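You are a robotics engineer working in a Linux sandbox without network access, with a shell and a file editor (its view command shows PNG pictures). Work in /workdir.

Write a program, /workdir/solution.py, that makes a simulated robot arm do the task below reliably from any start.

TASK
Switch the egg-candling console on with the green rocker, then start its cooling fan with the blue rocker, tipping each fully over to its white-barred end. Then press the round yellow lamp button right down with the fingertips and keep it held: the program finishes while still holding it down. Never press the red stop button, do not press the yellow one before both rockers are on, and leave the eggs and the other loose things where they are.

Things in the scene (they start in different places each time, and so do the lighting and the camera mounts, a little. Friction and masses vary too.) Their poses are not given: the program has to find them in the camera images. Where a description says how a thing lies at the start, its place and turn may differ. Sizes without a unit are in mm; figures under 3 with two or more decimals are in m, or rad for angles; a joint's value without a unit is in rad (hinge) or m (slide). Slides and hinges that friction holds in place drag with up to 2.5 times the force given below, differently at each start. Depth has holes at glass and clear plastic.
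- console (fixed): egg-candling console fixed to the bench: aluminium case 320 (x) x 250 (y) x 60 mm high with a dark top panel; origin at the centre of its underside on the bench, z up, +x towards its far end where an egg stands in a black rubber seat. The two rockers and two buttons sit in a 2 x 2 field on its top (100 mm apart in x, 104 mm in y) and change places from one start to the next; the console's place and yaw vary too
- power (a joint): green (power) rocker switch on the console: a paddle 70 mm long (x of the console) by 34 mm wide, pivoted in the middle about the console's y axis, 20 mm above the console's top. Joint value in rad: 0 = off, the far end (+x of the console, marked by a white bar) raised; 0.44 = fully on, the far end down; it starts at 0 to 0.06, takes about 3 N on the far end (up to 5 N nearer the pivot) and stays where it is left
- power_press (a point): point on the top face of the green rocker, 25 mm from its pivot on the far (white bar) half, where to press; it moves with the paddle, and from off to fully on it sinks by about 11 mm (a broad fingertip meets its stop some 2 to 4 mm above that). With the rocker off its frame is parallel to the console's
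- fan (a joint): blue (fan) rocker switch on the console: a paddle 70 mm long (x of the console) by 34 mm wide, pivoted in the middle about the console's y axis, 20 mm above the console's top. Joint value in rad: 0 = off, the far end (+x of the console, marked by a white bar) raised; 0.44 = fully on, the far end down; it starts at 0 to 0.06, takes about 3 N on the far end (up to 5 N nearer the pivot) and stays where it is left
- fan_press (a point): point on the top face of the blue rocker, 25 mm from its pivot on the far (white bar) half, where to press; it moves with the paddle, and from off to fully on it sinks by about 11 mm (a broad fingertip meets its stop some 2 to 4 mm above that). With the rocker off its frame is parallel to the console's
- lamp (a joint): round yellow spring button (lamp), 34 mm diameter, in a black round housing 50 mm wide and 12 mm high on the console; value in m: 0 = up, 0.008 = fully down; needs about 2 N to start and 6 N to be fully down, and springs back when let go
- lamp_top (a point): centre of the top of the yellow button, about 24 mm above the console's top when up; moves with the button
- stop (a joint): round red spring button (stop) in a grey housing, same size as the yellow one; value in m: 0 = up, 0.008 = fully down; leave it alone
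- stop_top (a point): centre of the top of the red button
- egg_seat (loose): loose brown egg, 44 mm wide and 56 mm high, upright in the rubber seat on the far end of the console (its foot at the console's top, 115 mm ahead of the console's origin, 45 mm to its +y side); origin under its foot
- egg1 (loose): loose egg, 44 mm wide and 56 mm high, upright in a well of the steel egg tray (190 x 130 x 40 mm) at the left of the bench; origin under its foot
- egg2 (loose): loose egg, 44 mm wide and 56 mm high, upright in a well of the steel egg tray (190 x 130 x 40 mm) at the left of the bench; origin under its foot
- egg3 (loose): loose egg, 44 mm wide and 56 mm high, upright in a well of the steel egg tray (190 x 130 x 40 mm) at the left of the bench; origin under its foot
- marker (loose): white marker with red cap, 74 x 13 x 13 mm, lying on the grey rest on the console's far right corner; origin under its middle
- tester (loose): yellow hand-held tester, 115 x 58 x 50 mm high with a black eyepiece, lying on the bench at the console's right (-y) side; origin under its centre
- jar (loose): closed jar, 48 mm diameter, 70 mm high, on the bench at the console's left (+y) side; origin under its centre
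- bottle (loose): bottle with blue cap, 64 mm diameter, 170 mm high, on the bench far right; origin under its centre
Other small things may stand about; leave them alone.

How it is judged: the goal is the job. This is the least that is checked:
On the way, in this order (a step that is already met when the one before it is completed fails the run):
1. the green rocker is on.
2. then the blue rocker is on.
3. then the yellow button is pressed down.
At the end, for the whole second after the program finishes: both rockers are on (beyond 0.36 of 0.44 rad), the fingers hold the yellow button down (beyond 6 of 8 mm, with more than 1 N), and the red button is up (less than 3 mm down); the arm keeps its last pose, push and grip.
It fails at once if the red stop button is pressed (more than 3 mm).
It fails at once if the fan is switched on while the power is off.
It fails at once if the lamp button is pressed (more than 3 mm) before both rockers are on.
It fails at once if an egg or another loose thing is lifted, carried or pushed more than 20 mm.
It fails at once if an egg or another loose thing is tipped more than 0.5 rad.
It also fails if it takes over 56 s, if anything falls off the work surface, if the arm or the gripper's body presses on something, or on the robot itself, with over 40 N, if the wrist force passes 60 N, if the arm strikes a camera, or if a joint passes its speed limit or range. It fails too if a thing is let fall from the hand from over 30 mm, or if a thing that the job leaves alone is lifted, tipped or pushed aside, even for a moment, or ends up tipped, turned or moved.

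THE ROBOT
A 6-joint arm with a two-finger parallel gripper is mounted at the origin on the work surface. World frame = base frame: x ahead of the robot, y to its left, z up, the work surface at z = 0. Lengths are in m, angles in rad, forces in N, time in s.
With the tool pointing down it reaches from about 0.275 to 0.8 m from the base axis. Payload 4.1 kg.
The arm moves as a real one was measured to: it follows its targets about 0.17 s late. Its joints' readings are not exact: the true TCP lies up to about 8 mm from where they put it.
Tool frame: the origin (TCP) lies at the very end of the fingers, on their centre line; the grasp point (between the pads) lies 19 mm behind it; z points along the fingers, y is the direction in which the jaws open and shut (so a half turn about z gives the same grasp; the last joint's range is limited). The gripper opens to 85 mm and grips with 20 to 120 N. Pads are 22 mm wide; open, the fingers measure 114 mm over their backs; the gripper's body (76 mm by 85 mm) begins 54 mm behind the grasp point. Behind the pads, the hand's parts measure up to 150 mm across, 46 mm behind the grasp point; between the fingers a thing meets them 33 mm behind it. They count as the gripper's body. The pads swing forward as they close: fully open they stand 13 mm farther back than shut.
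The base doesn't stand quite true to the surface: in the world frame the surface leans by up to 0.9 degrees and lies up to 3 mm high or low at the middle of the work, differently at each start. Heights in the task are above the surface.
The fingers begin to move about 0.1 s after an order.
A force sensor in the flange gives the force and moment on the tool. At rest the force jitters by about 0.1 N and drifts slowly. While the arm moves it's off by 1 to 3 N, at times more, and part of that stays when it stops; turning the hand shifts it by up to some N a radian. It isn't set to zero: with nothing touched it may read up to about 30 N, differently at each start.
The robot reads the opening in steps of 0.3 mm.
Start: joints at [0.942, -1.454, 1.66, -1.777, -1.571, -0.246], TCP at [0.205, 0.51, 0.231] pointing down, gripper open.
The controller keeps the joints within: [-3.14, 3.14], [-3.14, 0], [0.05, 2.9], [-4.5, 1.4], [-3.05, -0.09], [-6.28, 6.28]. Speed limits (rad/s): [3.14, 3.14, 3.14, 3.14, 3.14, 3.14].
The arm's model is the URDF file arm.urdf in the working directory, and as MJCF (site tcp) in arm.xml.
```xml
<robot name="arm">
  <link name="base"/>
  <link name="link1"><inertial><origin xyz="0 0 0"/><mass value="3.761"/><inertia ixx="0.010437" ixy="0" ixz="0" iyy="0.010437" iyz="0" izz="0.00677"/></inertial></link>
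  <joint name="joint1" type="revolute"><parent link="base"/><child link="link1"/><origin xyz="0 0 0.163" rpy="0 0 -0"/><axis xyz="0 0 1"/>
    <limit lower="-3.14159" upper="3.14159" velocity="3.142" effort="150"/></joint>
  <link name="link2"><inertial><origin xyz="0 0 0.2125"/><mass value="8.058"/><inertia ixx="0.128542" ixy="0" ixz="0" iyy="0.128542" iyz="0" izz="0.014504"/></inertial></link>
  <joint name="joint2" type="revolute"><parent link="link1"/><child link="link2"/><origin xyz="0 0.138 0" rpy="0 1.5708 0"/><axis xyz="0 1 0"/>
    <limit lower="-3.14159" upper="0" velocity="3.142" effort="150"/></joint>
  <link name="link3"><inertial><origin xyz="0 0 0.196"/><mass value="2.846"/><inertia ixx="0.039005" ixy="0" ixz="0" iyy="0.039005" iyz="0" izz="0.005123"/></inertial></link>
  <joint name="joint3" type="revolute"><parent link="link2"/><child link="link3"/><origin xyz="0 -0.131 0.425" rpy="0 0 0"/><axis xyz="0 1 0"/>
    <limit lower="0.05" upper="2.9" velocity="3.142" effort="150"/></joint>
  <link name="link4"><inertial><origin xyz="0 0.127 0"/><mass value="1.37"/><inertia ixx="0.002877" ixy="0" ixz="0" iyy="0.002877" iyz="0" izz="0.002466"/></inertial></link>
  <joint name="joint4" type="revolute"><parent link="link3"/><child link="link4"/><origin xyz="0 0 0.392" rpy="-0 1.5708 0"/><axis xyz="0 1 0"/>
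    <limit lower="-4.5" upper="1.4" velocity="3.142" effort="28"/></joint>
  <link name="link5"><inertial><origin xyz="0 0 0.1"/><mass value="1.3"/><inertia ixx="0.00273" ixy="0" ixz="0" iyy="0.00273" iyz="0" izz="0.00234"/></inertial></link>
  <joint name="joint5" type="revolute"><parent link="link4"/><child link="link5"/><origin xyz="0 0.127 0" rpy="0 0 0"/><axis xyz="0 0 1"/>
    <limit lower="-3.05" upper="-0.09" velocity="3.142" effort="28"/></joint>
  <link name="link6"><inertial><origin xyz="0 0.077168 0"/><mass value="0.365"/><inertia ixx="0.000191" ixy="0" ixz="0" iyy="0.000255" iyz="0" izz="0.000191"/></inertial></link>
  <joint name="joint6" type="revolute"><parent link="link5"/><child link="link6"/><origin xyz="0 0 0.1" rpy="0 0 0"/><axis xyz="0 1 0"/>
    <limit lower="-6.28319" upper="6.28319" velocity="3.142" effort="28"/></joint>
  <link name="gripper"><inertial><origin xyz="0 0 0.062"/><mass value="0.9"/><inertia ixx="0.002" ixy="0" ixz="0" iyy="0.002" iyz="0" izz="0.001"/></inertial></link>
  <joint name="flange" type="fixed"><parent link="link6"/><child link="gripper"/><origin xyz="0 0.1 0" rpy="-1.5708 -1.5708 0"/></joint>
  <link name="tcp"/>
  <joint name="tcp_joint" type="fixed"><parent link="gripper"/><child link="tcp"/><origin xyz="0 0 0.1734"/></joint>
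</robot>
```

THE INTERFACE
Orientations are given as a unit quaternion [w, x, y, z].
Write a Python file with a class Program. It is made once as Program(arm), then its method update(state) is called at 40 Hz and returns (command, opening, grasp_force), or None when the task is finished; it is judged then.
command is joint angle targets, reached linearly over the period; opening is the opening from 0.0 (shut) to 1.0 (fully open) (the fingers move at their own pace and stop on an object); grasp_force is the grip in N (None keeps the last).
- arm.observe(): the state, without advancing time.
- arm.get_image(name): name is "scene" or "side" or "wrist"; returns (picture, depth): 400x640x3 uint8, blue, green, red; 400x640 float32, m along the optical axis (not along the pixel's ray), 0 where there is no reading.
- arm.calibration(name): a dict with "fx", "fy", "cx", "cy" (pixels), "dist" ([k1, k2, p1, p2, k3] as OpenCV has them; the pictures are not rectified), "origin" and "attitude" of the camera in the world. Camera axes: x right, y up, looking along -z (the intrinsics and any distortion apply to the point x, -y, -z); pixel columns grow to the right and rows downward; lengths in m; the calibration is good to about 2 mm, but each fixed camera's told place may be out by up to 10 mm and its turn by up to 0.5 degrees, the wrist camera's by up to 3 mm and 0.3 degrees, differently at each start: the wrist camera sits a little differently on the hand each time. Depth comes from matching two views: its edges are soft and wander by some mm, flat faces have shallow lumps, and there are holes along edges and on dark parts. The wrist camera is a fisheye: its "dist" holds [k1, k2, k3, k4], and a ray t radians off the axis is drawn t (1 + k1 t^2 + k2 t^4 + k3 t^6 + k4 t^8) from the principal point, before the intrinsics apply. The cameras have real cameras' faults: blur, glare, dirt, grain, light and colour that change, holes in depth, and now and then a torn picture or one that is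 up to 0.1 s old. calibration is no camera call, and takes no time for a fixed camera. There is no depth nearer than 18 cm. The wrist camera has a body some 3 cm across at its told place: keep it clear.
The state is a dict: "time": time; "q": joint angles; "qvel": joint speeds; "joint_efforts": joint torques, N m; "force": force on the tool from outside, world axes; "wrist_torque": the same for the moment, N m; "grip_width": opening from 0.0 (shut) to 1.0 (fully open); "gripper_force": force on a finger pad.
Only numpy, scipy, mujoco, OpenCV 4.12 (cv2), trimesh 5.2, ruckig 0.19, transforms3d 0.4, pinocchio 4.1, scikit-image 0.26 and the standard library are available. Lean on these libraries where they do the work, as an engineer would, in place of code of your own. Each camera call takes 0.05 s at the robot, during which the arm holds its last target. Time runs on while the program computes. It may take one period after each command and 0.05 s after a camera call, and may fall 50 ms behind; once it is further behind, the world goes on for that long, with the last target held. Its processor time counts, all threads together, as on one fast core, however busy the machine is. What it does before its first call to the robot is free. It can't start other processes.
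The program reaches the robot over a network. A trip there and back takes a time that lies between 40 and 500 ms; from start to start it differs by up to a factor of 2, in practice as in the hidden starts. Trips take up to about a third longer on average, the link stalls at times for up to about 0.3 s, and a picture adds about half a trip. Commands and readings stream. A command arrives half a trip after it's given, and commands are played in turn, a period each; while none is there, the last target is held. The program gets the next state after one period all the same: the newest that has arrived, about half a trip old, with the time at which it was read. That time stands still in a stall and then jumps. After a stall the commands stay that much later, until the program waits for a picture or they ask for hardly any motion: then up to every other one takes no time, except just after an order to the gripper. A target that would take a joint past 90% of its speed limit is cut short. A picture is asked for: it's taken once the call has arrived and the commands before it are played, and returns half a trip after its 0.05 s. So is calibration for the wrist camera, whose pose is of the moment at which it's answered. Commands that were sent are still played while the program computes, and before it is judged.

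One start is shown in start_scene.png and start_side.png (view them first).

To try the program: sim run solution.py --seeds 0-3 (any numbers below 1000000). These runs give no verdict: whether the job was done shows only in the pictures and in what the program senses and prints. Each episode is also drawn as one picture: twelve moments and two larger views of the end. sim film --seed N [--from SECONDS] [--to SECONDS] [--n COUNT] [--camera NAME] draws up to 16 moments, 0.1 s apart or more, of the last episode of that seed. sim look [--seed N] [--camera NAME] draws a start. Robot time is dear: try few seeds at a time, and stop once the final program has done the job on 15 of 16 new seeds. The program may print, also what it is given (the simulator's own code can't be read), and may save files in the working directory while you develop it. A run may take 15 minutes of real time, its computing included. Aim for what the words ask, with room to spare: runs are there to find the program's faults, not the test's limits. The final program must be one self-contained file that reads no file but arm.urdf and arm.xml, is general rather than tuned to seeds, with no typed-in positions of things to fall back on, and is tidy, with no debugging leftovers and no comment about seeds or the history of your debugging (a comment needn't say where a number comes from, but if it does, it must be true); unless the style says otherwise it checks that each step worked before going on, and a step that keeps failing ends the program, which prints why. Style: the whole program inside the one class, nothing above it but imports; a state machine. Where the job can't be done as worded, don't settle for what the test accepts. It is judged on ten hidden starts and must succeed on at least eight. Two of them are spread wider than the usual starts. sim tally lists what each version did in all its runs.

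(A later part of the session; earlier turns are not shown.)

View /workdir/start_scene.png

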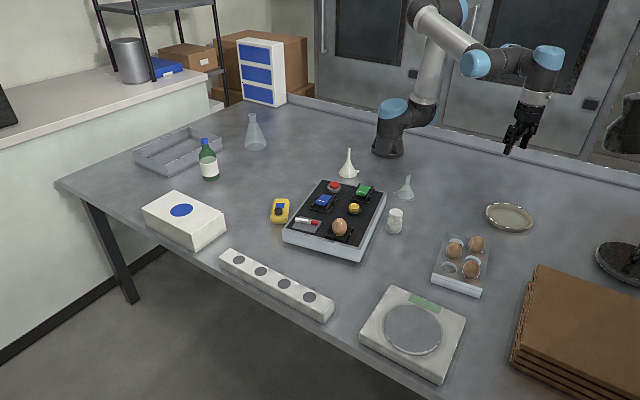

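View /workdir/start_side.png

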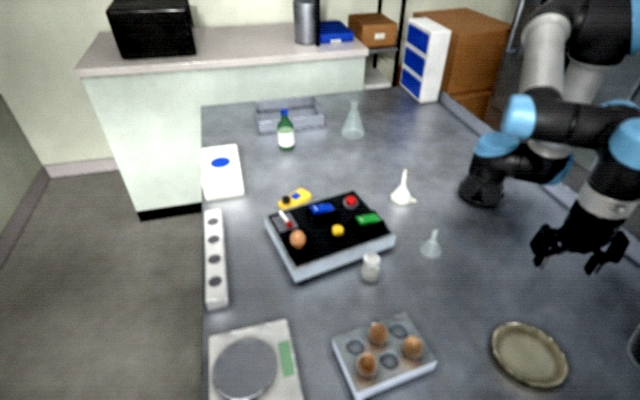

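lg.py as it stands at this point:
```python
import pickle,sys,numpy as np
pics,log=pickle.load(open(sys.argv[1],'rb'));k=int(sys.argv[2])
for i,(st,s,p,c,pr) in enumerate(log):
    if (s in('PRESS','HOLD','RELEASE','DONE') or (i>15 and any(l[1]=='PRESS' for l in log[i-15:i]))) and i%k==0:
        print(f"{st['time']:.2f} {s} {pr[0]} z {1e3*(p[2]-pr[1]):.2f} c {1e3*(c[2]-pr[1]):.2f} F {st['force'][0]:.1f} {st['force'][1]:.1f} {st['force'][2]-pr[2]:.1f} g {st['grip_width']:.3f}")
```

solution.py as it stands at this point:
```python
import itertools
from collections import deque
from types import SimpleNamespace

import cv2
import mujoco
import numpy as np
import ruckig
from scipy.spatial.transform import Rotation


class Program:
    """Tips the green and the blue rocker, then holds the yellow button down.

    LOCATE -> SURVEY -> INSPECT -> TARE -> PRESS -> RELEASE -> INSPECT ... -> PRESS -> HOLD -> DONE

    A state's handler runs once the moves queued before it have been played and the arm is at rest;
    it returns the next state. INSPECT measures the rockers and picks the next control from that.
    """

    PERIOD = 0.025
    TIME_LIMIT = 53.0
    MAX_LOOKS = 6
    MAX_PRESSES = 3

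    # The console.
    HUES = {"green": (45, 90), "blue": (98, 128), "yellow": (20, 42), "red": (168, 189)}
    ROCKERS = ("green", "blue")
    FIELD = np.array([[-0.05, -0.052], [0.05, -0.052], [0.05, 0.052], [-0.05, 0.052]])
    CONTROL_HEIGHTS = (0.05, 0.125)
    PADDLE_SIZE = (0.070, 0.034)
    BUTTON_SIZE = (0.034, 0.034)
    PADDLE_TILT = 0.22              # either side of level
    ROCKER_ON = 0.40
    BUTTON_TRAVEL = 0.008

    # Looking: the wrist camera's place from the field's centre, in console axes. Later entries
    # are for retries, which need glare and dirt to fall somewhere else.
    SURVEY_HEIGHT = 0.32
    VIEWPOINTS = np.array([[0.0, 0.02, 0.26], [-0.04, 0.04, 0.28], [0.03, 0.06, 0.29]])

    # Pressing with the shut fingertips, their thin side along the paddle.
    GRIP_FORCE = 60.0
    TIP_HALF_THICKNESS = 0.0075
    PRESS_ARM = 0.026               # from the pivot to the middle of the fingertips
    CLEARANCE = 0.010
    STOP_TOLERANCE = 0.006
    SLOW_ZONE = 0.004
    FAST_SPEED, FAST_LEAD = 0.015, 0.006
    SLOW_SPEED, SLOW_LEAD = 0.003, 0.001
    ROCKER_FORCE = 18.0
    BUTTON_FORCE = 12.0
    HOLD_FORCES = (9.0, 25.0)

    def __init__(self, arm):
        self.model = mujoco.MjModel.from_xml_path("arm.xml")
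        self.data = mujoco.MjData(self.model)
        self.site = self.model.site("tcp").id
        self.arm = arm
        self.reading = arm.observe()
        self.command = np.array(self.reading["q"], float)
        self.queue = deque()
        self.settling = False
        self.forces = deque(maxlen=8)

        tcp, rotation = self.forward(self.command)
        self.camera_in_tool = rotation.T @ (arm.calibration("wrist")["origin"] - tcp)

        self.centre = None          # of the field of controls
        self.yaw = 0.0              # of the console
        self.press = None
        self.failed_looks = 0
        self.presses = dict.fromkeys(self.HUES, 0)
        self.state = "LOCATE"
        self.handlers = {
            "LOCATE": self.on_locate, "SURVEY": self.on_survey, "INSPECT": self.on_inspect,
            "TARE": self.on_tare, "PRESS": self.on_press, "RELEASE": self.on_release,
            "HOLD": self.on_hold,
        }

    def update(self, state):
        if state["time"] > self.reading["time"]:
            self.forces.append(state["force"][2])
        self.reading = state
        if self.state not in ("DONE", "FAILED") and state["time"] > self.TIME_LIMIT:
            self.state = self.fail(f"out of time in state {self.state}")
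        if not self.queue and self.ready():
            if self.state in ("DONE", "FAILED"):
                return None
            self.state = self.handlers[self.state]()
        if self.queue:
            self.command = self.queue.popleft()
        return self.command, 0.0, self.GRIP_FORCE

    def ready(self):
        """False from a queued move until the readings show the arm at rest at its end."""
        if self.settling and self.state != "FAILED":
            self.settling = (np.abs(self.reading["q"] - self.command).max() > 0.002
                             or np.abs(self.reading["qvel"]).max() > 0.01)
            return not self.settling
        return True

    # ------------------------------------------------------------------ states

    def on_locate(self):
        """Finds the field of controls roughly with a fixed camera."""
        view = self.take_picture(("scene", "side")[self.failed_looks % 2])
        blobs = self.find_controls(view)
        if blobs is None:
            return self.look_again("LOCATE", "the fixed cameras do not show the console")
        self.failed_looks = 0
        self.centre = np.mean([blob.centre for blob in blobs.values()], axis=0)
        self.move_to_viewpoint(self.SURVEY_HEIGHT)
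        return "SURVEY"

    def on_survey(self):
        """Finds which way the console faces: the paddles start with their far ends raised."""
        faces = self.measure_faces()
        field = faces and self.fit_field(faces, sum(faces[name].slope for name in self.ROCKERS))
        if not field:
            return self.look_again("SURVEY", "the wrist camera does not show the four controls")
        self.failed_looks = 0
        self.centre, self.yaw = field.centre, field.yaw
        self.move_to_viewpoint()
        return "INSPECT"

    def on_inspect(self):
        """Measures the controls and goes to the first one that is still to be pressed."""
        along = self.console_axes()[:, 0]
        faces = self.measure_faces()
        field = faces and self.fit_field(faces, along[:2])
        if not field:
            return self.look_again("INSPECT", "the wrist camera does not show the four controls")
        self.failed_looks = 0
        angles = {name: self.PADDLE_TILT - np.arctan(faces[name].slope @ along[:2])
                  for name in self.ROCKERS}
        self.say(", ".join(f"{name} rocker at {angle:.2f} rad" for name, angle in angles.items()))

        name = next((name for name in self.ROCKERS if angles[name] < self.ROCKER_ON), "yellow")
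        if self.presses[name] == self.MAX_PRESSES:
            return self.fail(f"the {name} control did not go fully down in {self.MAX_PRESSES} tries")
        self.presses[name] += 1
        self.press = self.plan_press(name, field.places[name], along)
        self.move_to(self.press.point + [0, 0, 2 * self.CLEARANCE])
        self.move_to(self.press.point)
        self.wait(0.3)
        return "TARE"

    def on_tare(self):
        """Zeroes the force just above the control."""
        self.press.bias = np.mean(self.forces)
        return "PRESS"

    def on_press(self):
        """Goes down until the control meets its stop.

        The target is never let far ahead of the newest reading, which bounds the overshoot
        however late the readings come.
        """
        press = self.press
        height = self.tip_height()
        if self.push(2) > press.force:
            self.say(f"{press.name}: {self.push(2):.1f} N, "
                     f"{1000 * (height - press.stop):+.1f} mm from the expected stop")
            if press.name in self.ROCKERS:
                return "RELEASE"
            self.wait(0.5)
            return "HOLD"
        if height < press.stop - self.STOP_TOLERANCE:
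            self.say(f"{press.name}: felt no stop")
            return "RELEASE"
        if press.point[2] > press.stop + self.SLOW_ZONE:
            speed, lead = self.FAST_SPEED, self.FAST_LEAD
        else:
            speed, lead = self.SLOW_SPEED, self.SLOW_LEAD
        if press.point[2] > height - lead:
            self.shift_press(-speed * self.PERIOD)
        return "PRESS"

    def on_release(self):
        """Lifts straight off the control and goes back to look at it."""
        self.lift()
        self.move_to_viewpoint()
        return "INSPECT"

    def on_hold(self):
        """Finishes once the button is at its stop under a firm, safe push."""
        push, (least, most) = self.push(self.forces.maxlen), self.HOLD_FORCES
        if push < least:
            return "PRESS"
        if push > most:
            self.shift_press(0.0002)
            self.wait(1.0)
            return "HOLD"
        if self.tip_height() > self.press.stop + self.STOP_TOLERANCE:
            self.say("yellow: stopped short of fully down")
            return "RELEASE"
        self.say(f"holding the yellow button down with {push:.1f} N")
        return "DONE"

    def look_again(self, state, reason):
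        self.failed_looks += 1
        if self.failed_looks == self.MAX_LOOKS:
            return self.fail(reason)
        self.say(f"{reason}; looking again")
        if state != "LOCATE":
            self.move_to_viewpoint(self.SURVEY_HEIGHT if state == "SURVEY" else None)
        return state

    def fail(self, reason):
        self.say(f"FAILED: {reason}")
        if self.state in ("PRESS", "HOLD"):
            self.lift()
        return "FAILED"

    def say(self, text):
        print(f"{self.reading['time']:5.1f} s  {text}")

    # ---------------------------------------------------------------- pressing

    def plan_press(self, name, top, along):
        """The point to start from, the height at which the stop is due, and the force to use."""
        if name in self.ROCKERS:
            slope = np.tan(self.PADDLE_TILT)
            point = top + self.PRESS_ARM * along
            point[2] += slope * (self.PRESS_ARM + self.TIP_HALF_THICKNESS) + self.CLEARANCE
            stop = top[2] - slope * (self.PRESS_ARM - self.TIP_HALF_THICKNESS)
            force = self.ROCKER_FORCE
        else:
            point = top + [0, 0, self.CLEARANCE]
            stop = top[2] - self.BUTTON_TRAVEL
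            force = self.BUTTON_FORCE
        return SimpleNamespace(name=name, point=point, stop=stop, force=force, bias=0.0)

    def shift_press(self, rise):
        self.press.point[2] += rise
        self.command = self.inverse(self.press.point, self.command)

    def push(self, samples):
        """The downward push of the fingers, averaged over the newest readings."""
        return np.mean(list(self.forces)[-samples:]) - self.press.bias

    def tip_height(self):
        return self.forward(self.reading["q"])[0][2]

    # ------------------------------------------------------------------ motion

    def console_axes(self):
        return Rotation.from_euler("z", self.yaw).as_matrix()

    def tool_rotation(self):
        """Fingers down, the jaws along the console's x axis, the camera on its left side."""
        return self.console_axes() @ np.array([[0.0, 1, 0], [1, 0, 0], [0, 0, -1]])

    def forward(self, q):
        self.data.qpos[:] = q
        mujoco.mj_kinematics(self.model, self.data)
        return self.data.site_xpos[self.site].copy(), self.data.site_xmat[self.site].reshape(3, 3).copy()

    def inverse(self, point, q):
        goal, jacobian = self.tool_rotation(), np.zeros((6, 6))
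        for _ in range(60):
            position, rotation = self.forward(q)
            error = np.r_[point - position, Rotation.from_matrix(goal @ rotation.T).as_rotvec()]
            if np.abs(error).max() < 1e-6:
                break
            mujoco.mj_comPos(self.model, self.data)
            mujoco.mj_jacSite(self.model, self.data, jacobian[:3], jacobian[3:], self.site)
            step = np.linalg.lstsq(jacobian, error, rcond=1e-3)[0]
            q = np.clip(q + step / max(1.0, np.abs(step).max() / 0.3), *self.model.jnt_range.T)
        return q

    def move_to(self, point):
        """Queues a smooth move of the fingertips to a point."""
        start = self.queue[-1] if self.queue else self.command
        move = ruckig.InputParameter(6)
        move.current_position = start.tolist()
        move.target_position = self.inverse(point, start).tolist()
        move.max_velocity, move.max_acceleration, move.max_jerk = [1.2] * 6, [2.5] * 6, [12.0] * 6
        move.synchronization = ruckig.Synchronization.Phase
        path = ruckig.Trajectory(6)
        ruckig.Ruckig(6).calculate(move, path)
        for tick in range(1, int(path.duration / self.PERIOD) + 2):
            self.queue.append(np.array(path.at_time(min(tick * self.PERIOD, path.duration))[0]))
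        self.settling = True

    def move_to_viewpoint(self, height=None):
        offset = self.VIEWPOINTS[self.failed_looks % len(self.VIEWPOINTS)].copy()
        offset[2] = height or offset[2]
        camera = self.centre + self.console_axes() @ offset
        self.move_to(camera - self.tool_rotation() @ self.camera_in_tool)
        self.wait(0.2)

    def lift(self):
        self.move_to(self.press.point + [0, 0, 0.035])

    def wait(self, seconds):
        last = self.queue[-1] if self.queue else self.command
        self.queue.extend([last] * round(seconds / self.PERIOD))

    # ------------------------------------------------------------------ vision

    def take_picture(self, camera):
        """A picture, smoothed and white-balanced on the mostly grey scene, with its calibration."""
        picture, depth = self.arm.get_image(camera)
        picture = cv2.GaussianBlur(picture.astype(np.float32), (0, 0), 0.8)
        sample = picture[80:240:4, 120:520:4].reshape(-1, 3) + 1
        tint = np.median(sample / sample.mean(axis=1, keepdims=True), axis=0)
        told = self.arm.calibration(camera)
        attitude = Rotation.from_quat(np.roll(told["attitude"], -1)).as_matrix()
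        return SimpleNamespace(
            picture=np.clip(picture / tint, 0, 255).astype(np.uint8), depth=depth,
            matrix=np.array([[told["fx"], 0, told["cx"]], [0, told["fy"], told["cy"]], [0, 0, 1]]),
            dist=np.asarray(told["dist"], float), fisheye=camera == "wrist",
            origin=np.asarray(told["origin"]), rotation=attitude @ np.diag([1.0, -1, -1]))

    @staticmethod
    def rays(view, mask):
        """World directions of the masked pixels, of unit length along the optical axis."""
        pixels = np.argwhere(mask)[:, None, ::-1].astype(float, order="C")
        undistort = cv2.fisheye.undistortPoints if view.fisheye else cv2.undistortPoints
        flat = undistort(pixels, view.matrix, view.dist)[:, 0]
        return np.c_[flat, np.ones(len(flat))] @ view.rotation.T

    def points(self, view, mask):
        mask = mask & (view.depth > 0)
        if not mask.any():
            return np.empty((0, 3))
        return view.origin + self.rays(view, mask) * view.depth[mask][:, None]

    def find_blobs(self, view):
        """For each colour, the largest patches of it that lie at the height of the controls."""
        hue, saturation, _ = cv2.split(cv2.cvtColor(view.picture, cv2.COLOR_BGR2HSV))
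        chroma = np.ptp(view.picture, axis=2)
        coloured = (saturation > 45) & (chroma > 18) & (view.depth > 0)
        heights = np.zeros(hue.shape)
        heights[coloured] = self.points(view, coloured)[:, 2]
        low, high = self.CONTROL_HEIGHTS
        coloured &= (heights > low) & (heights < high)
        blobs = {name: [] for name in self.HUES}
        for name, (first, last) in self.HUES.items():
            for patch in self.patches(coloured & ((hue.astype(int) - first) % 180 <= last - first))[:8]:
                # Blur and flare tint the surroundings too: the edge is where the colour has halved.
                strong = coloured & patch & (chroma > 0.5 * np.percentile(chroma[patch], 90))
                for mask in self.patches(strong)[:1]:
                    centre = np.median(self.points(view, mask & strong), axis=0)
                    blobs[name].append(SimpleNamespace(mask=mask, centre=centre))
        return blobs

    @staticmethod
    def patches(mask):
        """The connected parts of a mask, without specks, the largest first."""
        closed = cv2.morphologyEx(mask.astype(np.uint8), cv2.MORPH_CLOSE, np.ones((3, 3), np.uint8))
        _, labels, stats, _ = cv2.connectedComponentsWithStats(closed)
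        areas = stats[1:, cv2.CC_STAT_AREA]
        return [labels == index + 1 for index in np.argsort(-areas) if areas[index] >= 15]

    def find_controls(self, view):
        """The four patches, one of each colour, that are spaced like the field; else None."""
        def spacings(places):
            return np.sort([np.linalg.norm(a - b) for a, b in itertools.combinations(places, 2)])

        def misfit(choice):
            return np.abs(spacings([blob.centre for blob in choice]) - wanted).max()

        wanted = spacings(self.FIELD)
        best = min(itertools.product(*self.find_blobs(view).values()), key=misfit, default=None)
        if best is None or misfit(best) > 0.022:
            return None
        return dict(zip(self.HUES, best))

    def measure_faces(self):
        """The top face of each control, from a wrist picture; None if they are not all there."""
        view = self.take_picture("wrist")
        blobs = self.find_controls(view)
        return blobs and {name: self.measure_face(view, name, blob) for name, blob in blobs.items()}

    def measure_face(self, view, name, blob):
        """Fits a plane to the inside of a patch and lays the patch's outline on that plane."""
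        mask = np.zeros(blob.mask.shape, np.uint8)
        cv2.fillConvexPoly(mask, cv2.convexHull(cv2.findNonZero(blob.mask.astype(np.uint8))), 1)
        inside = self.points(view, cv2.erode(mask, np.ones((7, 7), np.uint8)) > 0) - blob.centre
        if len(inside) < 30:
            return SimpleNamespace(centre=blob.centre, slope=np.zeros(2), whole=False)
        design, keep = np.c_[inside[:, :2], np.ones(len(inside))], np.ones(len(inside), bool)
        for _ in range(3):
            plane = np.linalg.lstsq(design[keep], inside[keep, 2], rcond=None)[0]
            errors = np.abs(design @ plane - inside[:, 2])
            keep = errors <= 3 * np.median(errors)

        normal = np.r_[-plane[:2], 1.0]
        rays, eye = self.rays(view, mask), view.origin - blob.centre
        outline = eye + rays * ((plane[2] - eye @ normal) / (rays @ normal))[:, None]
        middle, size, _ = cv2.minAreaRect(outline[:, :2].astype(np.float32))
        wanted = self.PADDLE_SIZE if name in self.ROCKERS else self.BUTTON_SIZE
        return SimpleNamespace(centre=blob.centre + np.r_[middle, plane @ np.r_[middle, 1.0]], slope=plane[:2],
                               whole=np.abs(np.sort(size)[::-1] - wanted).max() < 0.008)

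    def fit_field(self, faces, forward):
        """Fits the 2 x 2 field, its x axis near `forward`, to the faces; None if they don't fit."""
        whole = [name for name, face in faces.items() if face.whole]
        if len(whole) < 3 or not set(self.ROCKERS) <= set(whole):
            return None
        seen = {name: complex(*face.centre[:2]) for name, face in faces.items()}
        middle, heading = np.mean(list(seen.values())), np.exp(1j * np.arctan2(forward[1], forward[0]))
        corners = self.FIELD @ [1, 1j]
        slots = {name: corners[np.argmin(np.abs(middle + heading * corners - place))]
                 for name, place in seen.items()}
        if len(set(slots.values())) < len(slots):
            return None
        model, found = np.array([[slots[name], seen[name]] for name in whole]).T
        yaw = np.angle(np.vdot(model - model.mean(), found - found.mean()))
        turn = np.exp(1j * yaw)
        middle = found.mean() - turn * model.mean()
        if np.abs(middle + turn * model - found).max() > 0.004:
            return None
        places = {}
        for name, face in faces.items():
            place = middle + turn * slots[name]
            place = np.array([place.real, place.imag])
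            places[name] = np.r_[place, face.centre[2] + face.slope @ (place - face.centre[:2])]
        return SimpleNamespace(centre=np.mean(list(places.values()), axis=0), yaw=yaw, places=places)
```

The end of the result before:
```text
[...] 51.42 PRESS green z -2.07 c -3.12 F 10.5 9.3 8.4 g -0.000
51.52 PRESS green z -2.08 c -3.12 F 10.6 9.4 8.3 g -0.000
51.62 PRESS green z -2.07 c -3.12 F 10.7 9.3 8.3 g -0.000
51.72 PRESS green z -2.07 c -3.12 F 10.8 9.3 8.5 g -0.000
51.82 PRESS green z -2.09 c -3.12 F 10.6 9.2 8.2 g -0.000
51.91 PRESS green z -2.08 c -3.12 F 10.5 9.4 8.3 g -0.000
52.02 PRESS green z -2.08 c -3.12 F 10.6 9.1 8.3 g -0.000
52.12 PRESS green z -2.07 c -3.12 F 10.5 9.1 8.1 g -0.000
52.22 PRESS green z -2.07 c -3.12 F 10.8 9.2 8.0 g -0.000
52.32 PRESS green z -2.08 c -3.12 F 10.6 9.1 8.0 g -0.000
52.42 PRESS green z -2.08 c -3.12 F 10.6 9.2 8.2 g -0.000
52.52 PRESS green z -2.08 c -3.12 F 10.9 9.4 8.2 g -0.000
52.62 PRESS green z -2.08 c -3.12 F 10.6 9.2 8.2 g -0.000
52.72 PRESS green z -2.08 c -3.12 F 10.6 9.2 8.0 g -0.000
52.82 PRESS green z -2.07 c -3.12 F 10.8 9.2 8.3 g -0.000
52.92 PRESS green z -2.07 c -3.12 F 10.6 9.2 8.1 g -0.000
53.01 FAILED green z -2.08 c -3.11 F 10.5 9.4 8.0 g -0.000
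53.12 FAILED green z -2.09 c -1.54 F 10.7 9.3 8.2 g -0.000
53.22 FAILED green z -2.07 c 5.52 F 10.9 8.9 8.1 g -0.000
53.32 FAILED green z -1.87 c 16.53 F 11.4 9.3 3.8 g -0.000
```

```bash
cd /workdir; python - <<'E'
s=open('solution.py').read()
s=s.replace('''    SLOW_SPEED, SLOW_LEAD = 0.003, 0.001
''','''    SLOW_SPEED, SLOW_LEAD = 0.006, 0.0025
    CREEP_SPEED = 0.001
''')
s=s.replace('''        if press.point[2] > height - lead:
            self.shift_press(-speed * self.PERIOD)
''','''        if height - press.point[2] > lead:
            speed = self.CREEP_SPEED
        self.shift_press(-speed * self.PERIOD)
''')
s=s.replace('''The target is never let far ahead of the newest reading, which bounds the overshoot
        however late the readings come.''','''Once the target is well ahead of the newest reading it only creeps, which keeps the
        overshoot small when the readings come late.''')
s=s.replace("self.wait(0.5)\n            return \"HOLD\"","self.wait(1.2)\n            return \"HOLD\"").replace("self.wait(1.0)","self.wait(1.2)")
s=s.replace("STOP_TOLERANCE = 0.006","STOP_TOLERANCE = 0.008")
open('solution.py','w').write(s)
E
cat solution.py devtail.py > dev.py; sim run dev.py --seeds 1-2; python lg.py data/r05.pkl 6 | grep -v RELEASE
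```

```text
seed 1: ran (29.02 s)
  peaks (forces smoothed over 0.04 s; joint_speed as a share of its limit): {'wrist_N': 36.47, 'joint_speed': 0.38}
  printed:
      4.1 s  green rocker at 0.06 rad, blue rocker at 0.03 rad
      8.8 s  green: 18.1 N, +0.1 mm from the expected stop
     10.7 s  green rocker at 0.45 rad, blue rocker at 0.03 rad
     15.6 s  blue: 18.1 N, +0.1 mm from the expected stop
     17.5 s  green rocker at 0.44 rad, blue rocker at 0.44 rad
     21.6 s  yellow: 13.8 N, +0.7 mm from the expected stop
     27.6 s  holding the yellow button down with 22.6 N
seed 2: ran (28.31 s)
  peaks (forces smoothed over 0.04 s; joint_speed as a share of its limit): {'wrist_N': 35.31, 'joint_speed': 0.38}
  printed:
      4.2 s  green rocker at 0.01 rad, blue rocker at -0.01 rad
      8.9 s  green: 19.5 N, -1.2 mm from the expected stop
     10.8 s  green rocker at 0.43 rad, blue rocker at -0.01 rad
     15.9 s  blue: 18.6 N, -1.7 mm from the expected stop
     17.8 s  green rocker at 0.43 rad, blue rocker at 0.42 rad
     22.1 s  yellow: 13.1 N, -0.8 mm from the expected stop
     26.9 s  holding the yellow button down with 24.4 N
seed 1 drawn, picture: /workdir/pics/film_7_1.png
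seed 2 drawn, picture: /workdir/pics/film_7_2.png
2 run
6.29 PRESS green z 21.72 c 20.50 F -0.1 -3.6 0.2 g 0.000
6.44 PRESS green z 21.56 c 18.25 F 0.1 -3.7 0.4 g 0.000
6.59 PRESS green z 20.17 c 16.00 F -0.2 -3.9 0.0 g 0.000
6.74 PRESS green z 18.07 c 13.75 F 0.5 -3.7 -0.1 g 0.000
6.89 PRESS green z 15.84 c 11.50 F 0.4 -3.7 0.7 g 0.000
7.04 PRESS green z 13.60 c 9.25 F -0.2 -3.7 0.2 g 0.000
7.19 PRESS green z 11.35 c 7.00 F -0.0 -3.7 0.4 g 0.000
7.34 PRESS green z 9.47 c 4.75 F 0.3 -3.0 5.0 g 0.000
7.49 PRESS green z 7.48 c 3.55 F 4.4 -3.1 6.0 g 0.000
7.64 PRESS green z 5.37 c 3.15 F 4.7 -4.0 5.6 g 0.000
7.79 PRESS green z 4.39 c 2.25 F 4.4 -3.7 5.4 g 0.000
7.94 PRESS green z 3.75 c 1.35 F 4.1 -4.0 6.6 g 0.000
8.09 PRESS green z 2.96 c 0.45 F 4.3 -3.4 8.2 g -0.000
8.24 PRESS green z 2.14 c -0.45 F 5.0 -3.5 7.6 g -0.000
8.39 PRESS green z 1.28 c -1.35 F 6.1 -3.7 7.4 g -0.000
8.54 PRESS green z 0.40 c -2.25 F 6.7 -3.7 7.3 g -0.000
8.69 PRESS green z -0.50 c -3.02 F 6.7 -4.2 7.0 g -0.000
8.84 PRESS green z -1.08 c -3.67 F 3.7 -2.7 16.4 g -0.000
8.99 INSPECT green z -1.40 c -3.01 F -1.7 -0.3 28.8 g -0.000
9.14 INSPECT green z -1.50 c 6.11 F -3.8 0.5 33.6 g 0.000
13.06 PRESS blue z 21.67 c 19.75 F -0.2 -3.9 -0.1 g 0.000
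13.21 PRESS blue z 21.27 c 17.50 F -0.3 -4.0 -0.1 g 0.000
13.36 PRESS blue z 19.51 c 15.25 F -0.2 -3.8 -0.1 g 0.000
13.51 PRESS blue z 17.33 c 13.00 F -0.3 -3.6 0.2 g 0.000
13.66 PRESS blue z 15.09 c 10.75 F 0.2 -3.6 -0.0 g 0.000
13.81 PRESS blue z 12.84 c 8.50 F -0.0 -3.8 0.0 g 0.000
13.96 PRESS blue z 10.72 c 6.25 F -0.4 -3.1 4.2 g -0.000
14.11 PRESS blue z 8.92 c 4.00 F 3.0 -3.8 5.2 g 0.000
14.26 PRESS blue z 6.95 c 3.50 F 4.9 -3.8 5.7 g 0.000
14.41 PRESS blue z 5.05 c 2.85 F 5.1 -4.2 5.5 g 0.000
14.56 PRESS blue z 4.39 c 1.95 F 5.4 -4.0 5.2 g 0.000
14.71 PRESS blue z 3.65 c 1.05 F 5.7 -3.6 5.7 g 0.000
14.86 PRESS blue z 2.86 c 0.28 F 4.6 -3.7 7.2 g -0.000
15.01 PRESS blue z 2.09 c -0.50 F 5.3 -3.8 7.6 g -0.000
15.16 PRESS blue z 1.33 c -1.27 F 5.5 -3.5 7.6 g -0.000
15.31 PRESS blue z 0.58 c -2.05 F 6.5 -3.8 7.6 g -0.000
15.46 PRESS blue z -0.15 c -2.70 F 6.8 -3.7 7.4 g -0.000
15.61 PRESS blue z -0.90 c -3.47 F 7.0 -3.7 7.7 g -0.000
15.76 PRESS blue z -1.48 c -4.12 F 5.3 -3.3 12.4 g -0.000
15.91 INSPECT blue z -1.72 c -4.21 F 1.6 -2.6 20.5 g -0.000
16.06 INSPECT blue z -1.83 c 0.09 F -0.8 -2.4 25.3 g -0.000
16.21 INSPECT blue z -1.57 c 15.38 F 2.6 -3.2 15.8 g -0.000
19.98 PRESS yellow z 18.05 c 16.13 F -0.1 -3.7 -0.0 g 0.000
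20.13 PRESS yellow z 17.64 c 13.88 F -0.1 -3.6 -0.0 g 0.000
20.28 PRESS yellow z 15.88 c 11.63 F -0.3 -3.8 -0.5 g 0.000
20.43 PRESS yellow z 13.71 c 9.38 F -0.3 -3.9 0.1 g 0.000
20.58 PRESS yellow z 11.47 c 7.13 F -0.1 -3.8 -0.5 g 0.000
20.73 PRESS yellow z 9.21 c 4.88 F -0.4 -3.7 -0.2 g 0.000
20.88 PRESS yellow z 7.04 c 3.68 F -1.0 -3.7 2.1 g -0.000
21.03 PRESS yellow z 4.96 c 3.03 F -0.8 -2.5 3.1 g -0.000
21.18 PRESS yellow z 3.98 c 2.13 F -1.6 -2.7 3.7 g -0.000
21.33 PRESS yellow z 3.18 c 1.23 F -1.6 -2.5 4.3 g -0.000
21.48 PRESS yellow z 2.33 c 0.33 F -1.6 -2.7 4.5 g -0.000
21.63 PRESS yellow z 1.46 c -0.57 F -1.8 -2.7 4.9 g -0.000
21.78 PRESS yellow z 0.59 c -1.47 F -1.8 -2.9 5.5 g -0.000
21.93 PRESS yellow z -0.29 c -2.37 F -1.7 -3.2 5.9 g -0.000
22.08 HOLD yellow z -0.84 c -2.97 F -6.0 -1.3 16.2 g -0.000
22.23 HOLD yellow z -1.10 c -2.97 F -11.7 0.5 27.8 g -0.000
22.38 HOLD yellow z -1.17 c -2.97 F -13.3 1.3 31.8 g -0.000
22.53 HOLD yellow z -1.19 c -2.97 F -14.1 1.1 31.9 g -0.000
22.68 HOLD yellow z -1.19 c -2.97 F -14.3 1.5 32.3 g -0.000
22.83 HOLD yellow z -1.18 c -2.97 F -14.4 1.4 32.0 g -0.000
22.98 HOLD yellow z -1.19 c -2.97 F -14.1 1.6 32.1 g -0.000
23.13 HOLD yellow z -1.20 c -2.97 F -14.3 1.4 32.1 g -0.000
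23.28 HOLD yellow z -1.19 c -2.77 F -14.3 1.2 32.4 g -0.000
23.43 HOLD yellow z -1.17 c -2.77 F -13.9 1.2 31.6 g -0.000
23.58 HOLD yellow z -1.14 c -2.77 F -13.0 0.6 29.9 g -0.000
23.73 HOLD yellow z -1.12 c -2.77 F -12.8 1.0 29.6 g -0.000
23.88 HOLD yellow z -1.13 c -2.77 F -12.8 0.8 29.7 g -0.000
24.03 HOLD yellow z -1.12 c -2.77 F -13.0 1.0 29.6 g -0.000
24.18 HOLD yellow z -1.13 c -2.77 F -12.8 1.0 29.7 g -0.000
24.33 HOLD yellow z -1.13 c -2.77 F -13.0 0.8 29.7 g -0.000
24.48 HOLD yellow z -1.13 c -2.57 F -13.2 0.9 29.8 g -0.000
24.63 HOLD yellow z -1.13 c -2.57 F -13.1 1.0 29.5 g -0.000
24.78 HOLD yellow z -1.08 c -2.57 F -11.9 0.4 27.5 g -0.000
24.93 HOLD yellow z -1.08 c -2.57 F -11.8 0.4 27.0 g -0.000
25.08 HOLD yellow z -1.06 c -2.57 F -11.4 0.4 27.0 g -0.000
25.23 HOLD yellow z -1.07 c -2.57 F -11.7 0.4 27.1 g -0.000
25.38 HOLD yellow z -1.06 c -2.57 F -11.7 0.3 27.1 g -0.000
25.53 HOLD yellow z -1.07 c -2.57 F -11.7 0.3 27.1 g -0.000
25.68 HOLD yellow z -1.08 c -2.37 F -11.8 0.4 26.8 g -0.000
25.83 HOLD yellow z -1.07 c -2.37 F -11.7 0.2 26.8 g -0.000
25.98 HOLD yellow z -1.03 c -2.37 F -10.7 -0.0 24.6 g -0.000
26.13 HOLD yellow z -1.01 c -2.37 F -10.5 0.1 24.5 g -0.000
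26.28 HOLD yellow z -1.01 c -2.37 F -10.4 0.1 24.3 g -0.000
26.43 HOLD yellow z -1.02 c -2.37 F -10.4 -0.3 24.5 g -0.000
26.58 HOLD yellow z -1.01 c -2.37 F -10.6 -0.3 24.5 g -0.000
26.73 HOLD yellow z -1.01 c -2.37 F -10.4 -0.3 24.5 g -0.000
26.88 DONE yellow z -1.00 c -2.37 F -10.5 -0.4 24.6 g -0.000
```

View /workdir/pics/film_7_2.png

```bash
cd /workdir; python - <<'E'
import pickle,numpy as np
for f in ('r03','r04','r05','r06'):
    pics,log=pickle.load(open(f'data/{f}.pkl','rb'))
    for n in ('green','blue','yellow'):
        L=[l for l in log if l[4] and l[4][0]==n]
        if not L: continue
        F=np.array([l[0]['force'][2]-l[4][2] if l[4][2] else 0 for l in L]);i=F.argmax()
        cm=min(l[3][2] for l in L)
        print(f,n,L[i][2].round(3),'F',F[i].round(1),'lead',round(1e3*(L[i][2][2]-cm),2))
E
python lg.py data/r06.pkl 4 | grep yellow | head -30; ls -l data
```

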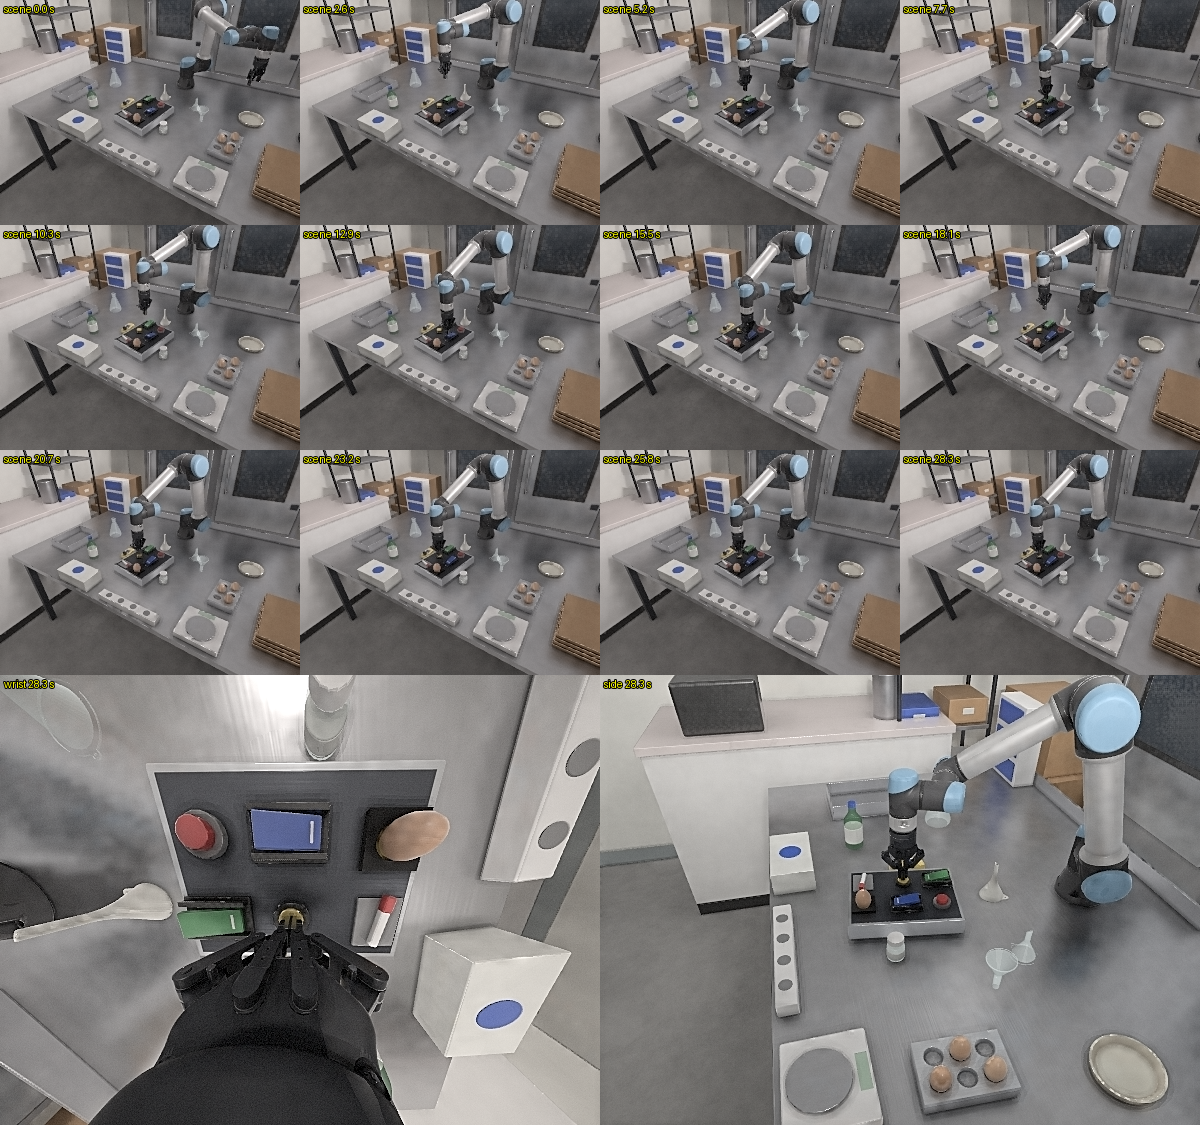

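```text
r03 green [0.6   0.032 0.088] F 8.6 lead 1.05
r04 green [0.601 0.094 0.089] F 8.6 lead 1.02
r05 green [ 0.482 -0.085  0.082] F 34.3 lead 2.19
r05 blue [0.597 0.003 0.084] F 25.7 lead 2.38
r05 yellow [ 0.555 -0.096  0.079] F 32.4 lead 1.78
r06 green [0.602 0.094 0.085] F 24.4 lead 2.39
r06 blue [0.701 0.09  0.085] F 21.1 lead 2.6
r06 yellow [ 0.571 -0.009  0.081] F 33.2 lead 1.81
19.62 PRESS yellow z 18.29 c 18.00 F 3.2 -9.6 0.1 g 0.000
19.73 PRESS yellow z 18.09 c 16.50 F 3.1 -9.2 0.0 g 0.000
19.82 PRESS yellow z 18.02 c 15.00 F 3.3 -9.4 0.2 g 0.000
19.93 PRESS yellow z 17.49 c 13.50 F 3.3 -9.5 -0.3 g 0.000
20.02 PRESS yellow z 16.34 c 12.00 F 3.2 -9.1 -0.2 g 0.000
20.12 PRESS yellow z 14.92 c 10.50 F 3.0 -8.9 0.3 g 0.000
20.23 PRESS yellow z 13.46 c 9.00 F 3.4 -8.6 0.6 g 0.000
20.32 PRESS yellow z 11.96 c 7.50 F 3.5 -9.2 -0.1 g 0.000
20.43 PRESS yellow z 10.46 c 6.00 F 4.2 -8.6 -0.7 g 0.000
20.52 PRESS yellow z 8.98 c 4.50 F 3.5 -8.9 1.4 g 0.000
20.62 PRESS yellow z 7.57 c 3.70 F 2.2 -10.0 2.4 g 0.000
20.73 PRESS yellow z 6.12 c 3.48 F 1.7 -9.7 3.8 g 0.000
20.82 PRESS yellow z 4.81 c 2.88 F 1.5 -9.3 4.3 g 0.000
20.93 PRESS yellow z 4.16 c 2.28 F 1.3 -9.4 4.3 g 0.000
21.02 PRESS yellow z 3.65 c 1.68 F 1.3 -9.1 4.6 g 0.000
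21.12 PRESS yellow z 3.10 c 1.08 F 1.0 -9.1 4.9 g 0.000
21.23 PRESS yellow z 2.53 c 0.48 F 0.9 -9.4 4.6 g 0.000
21.32 PRESS yellow z 1.95 c -0.12 F 0.8 -9.0 5.4 g 0.000
21.43 PRESS yellow z 1.35 c -0.72 F 0.7 -9.0 6.0 g 0.000
21.52 PRESS yellow z 0.80 c -1.32 F -1.2 -8.5 10.6 g -0.000
21.62 HOLD yellow z 0.64 c -1.47 F -5.4 -8.0 18.4 g -0.000
21.73 HOLD yellow z 0.45 c -1.47 F -9.4 -7.6 26.6 g -0.000
21.82 HOLD yellow z 0.37 c -1.47 F -11.7 -6.6 31.3 g -0.000
21.93 HOLD yellow z 0.34 c -1.47 F -12.5 -6.9 32.2 g -0.000
22.02 HOLD yellow z 0.33 c -1.47 F -12.9 -6.6 32.9 g -0.000
22.12 HOLD yellow z 0.33 c -1.47 F -13.0 -6.6 32.8 g -0.000
22.23 HOLD yellow z 0.33 c -1.47 F -12.6 -6.8 33.0 g -0.000
22.32 HOLD yellow z 0.32 c -1.47 F -12.9 -6.3 32.5 g -0.000
22.43 HOLD yellow z 0.33 c -1.47 F -12.8 -6.6 32.6 g -0.000
22.52 HOLD yellow z 0.33 c -1.47 F -13.0 -6.9 32.9 g -0.000
total 68404
-rw-r--r-- 1 agent agent 12694610 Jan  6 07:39 p0.pkl
-rw-r--r-- 1 agent agent 12694610 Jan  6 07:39 p1.pkl
-rw-r--r-- 1 agent agent 12694610 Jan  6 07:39 p2.pkl
-rw-r--r-- 1 agent agent  6472120 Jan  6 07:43 r03.pkl
-rw-r--r-- 1 agent agent  6476122 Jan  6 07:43 r04.pkl
-rw-r--r-- 1 agent agent  9489757 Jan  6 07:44 r05.pkl
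-rw-r--r-- 1 agent agent  9502911 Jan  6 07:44 r06.pkl
```

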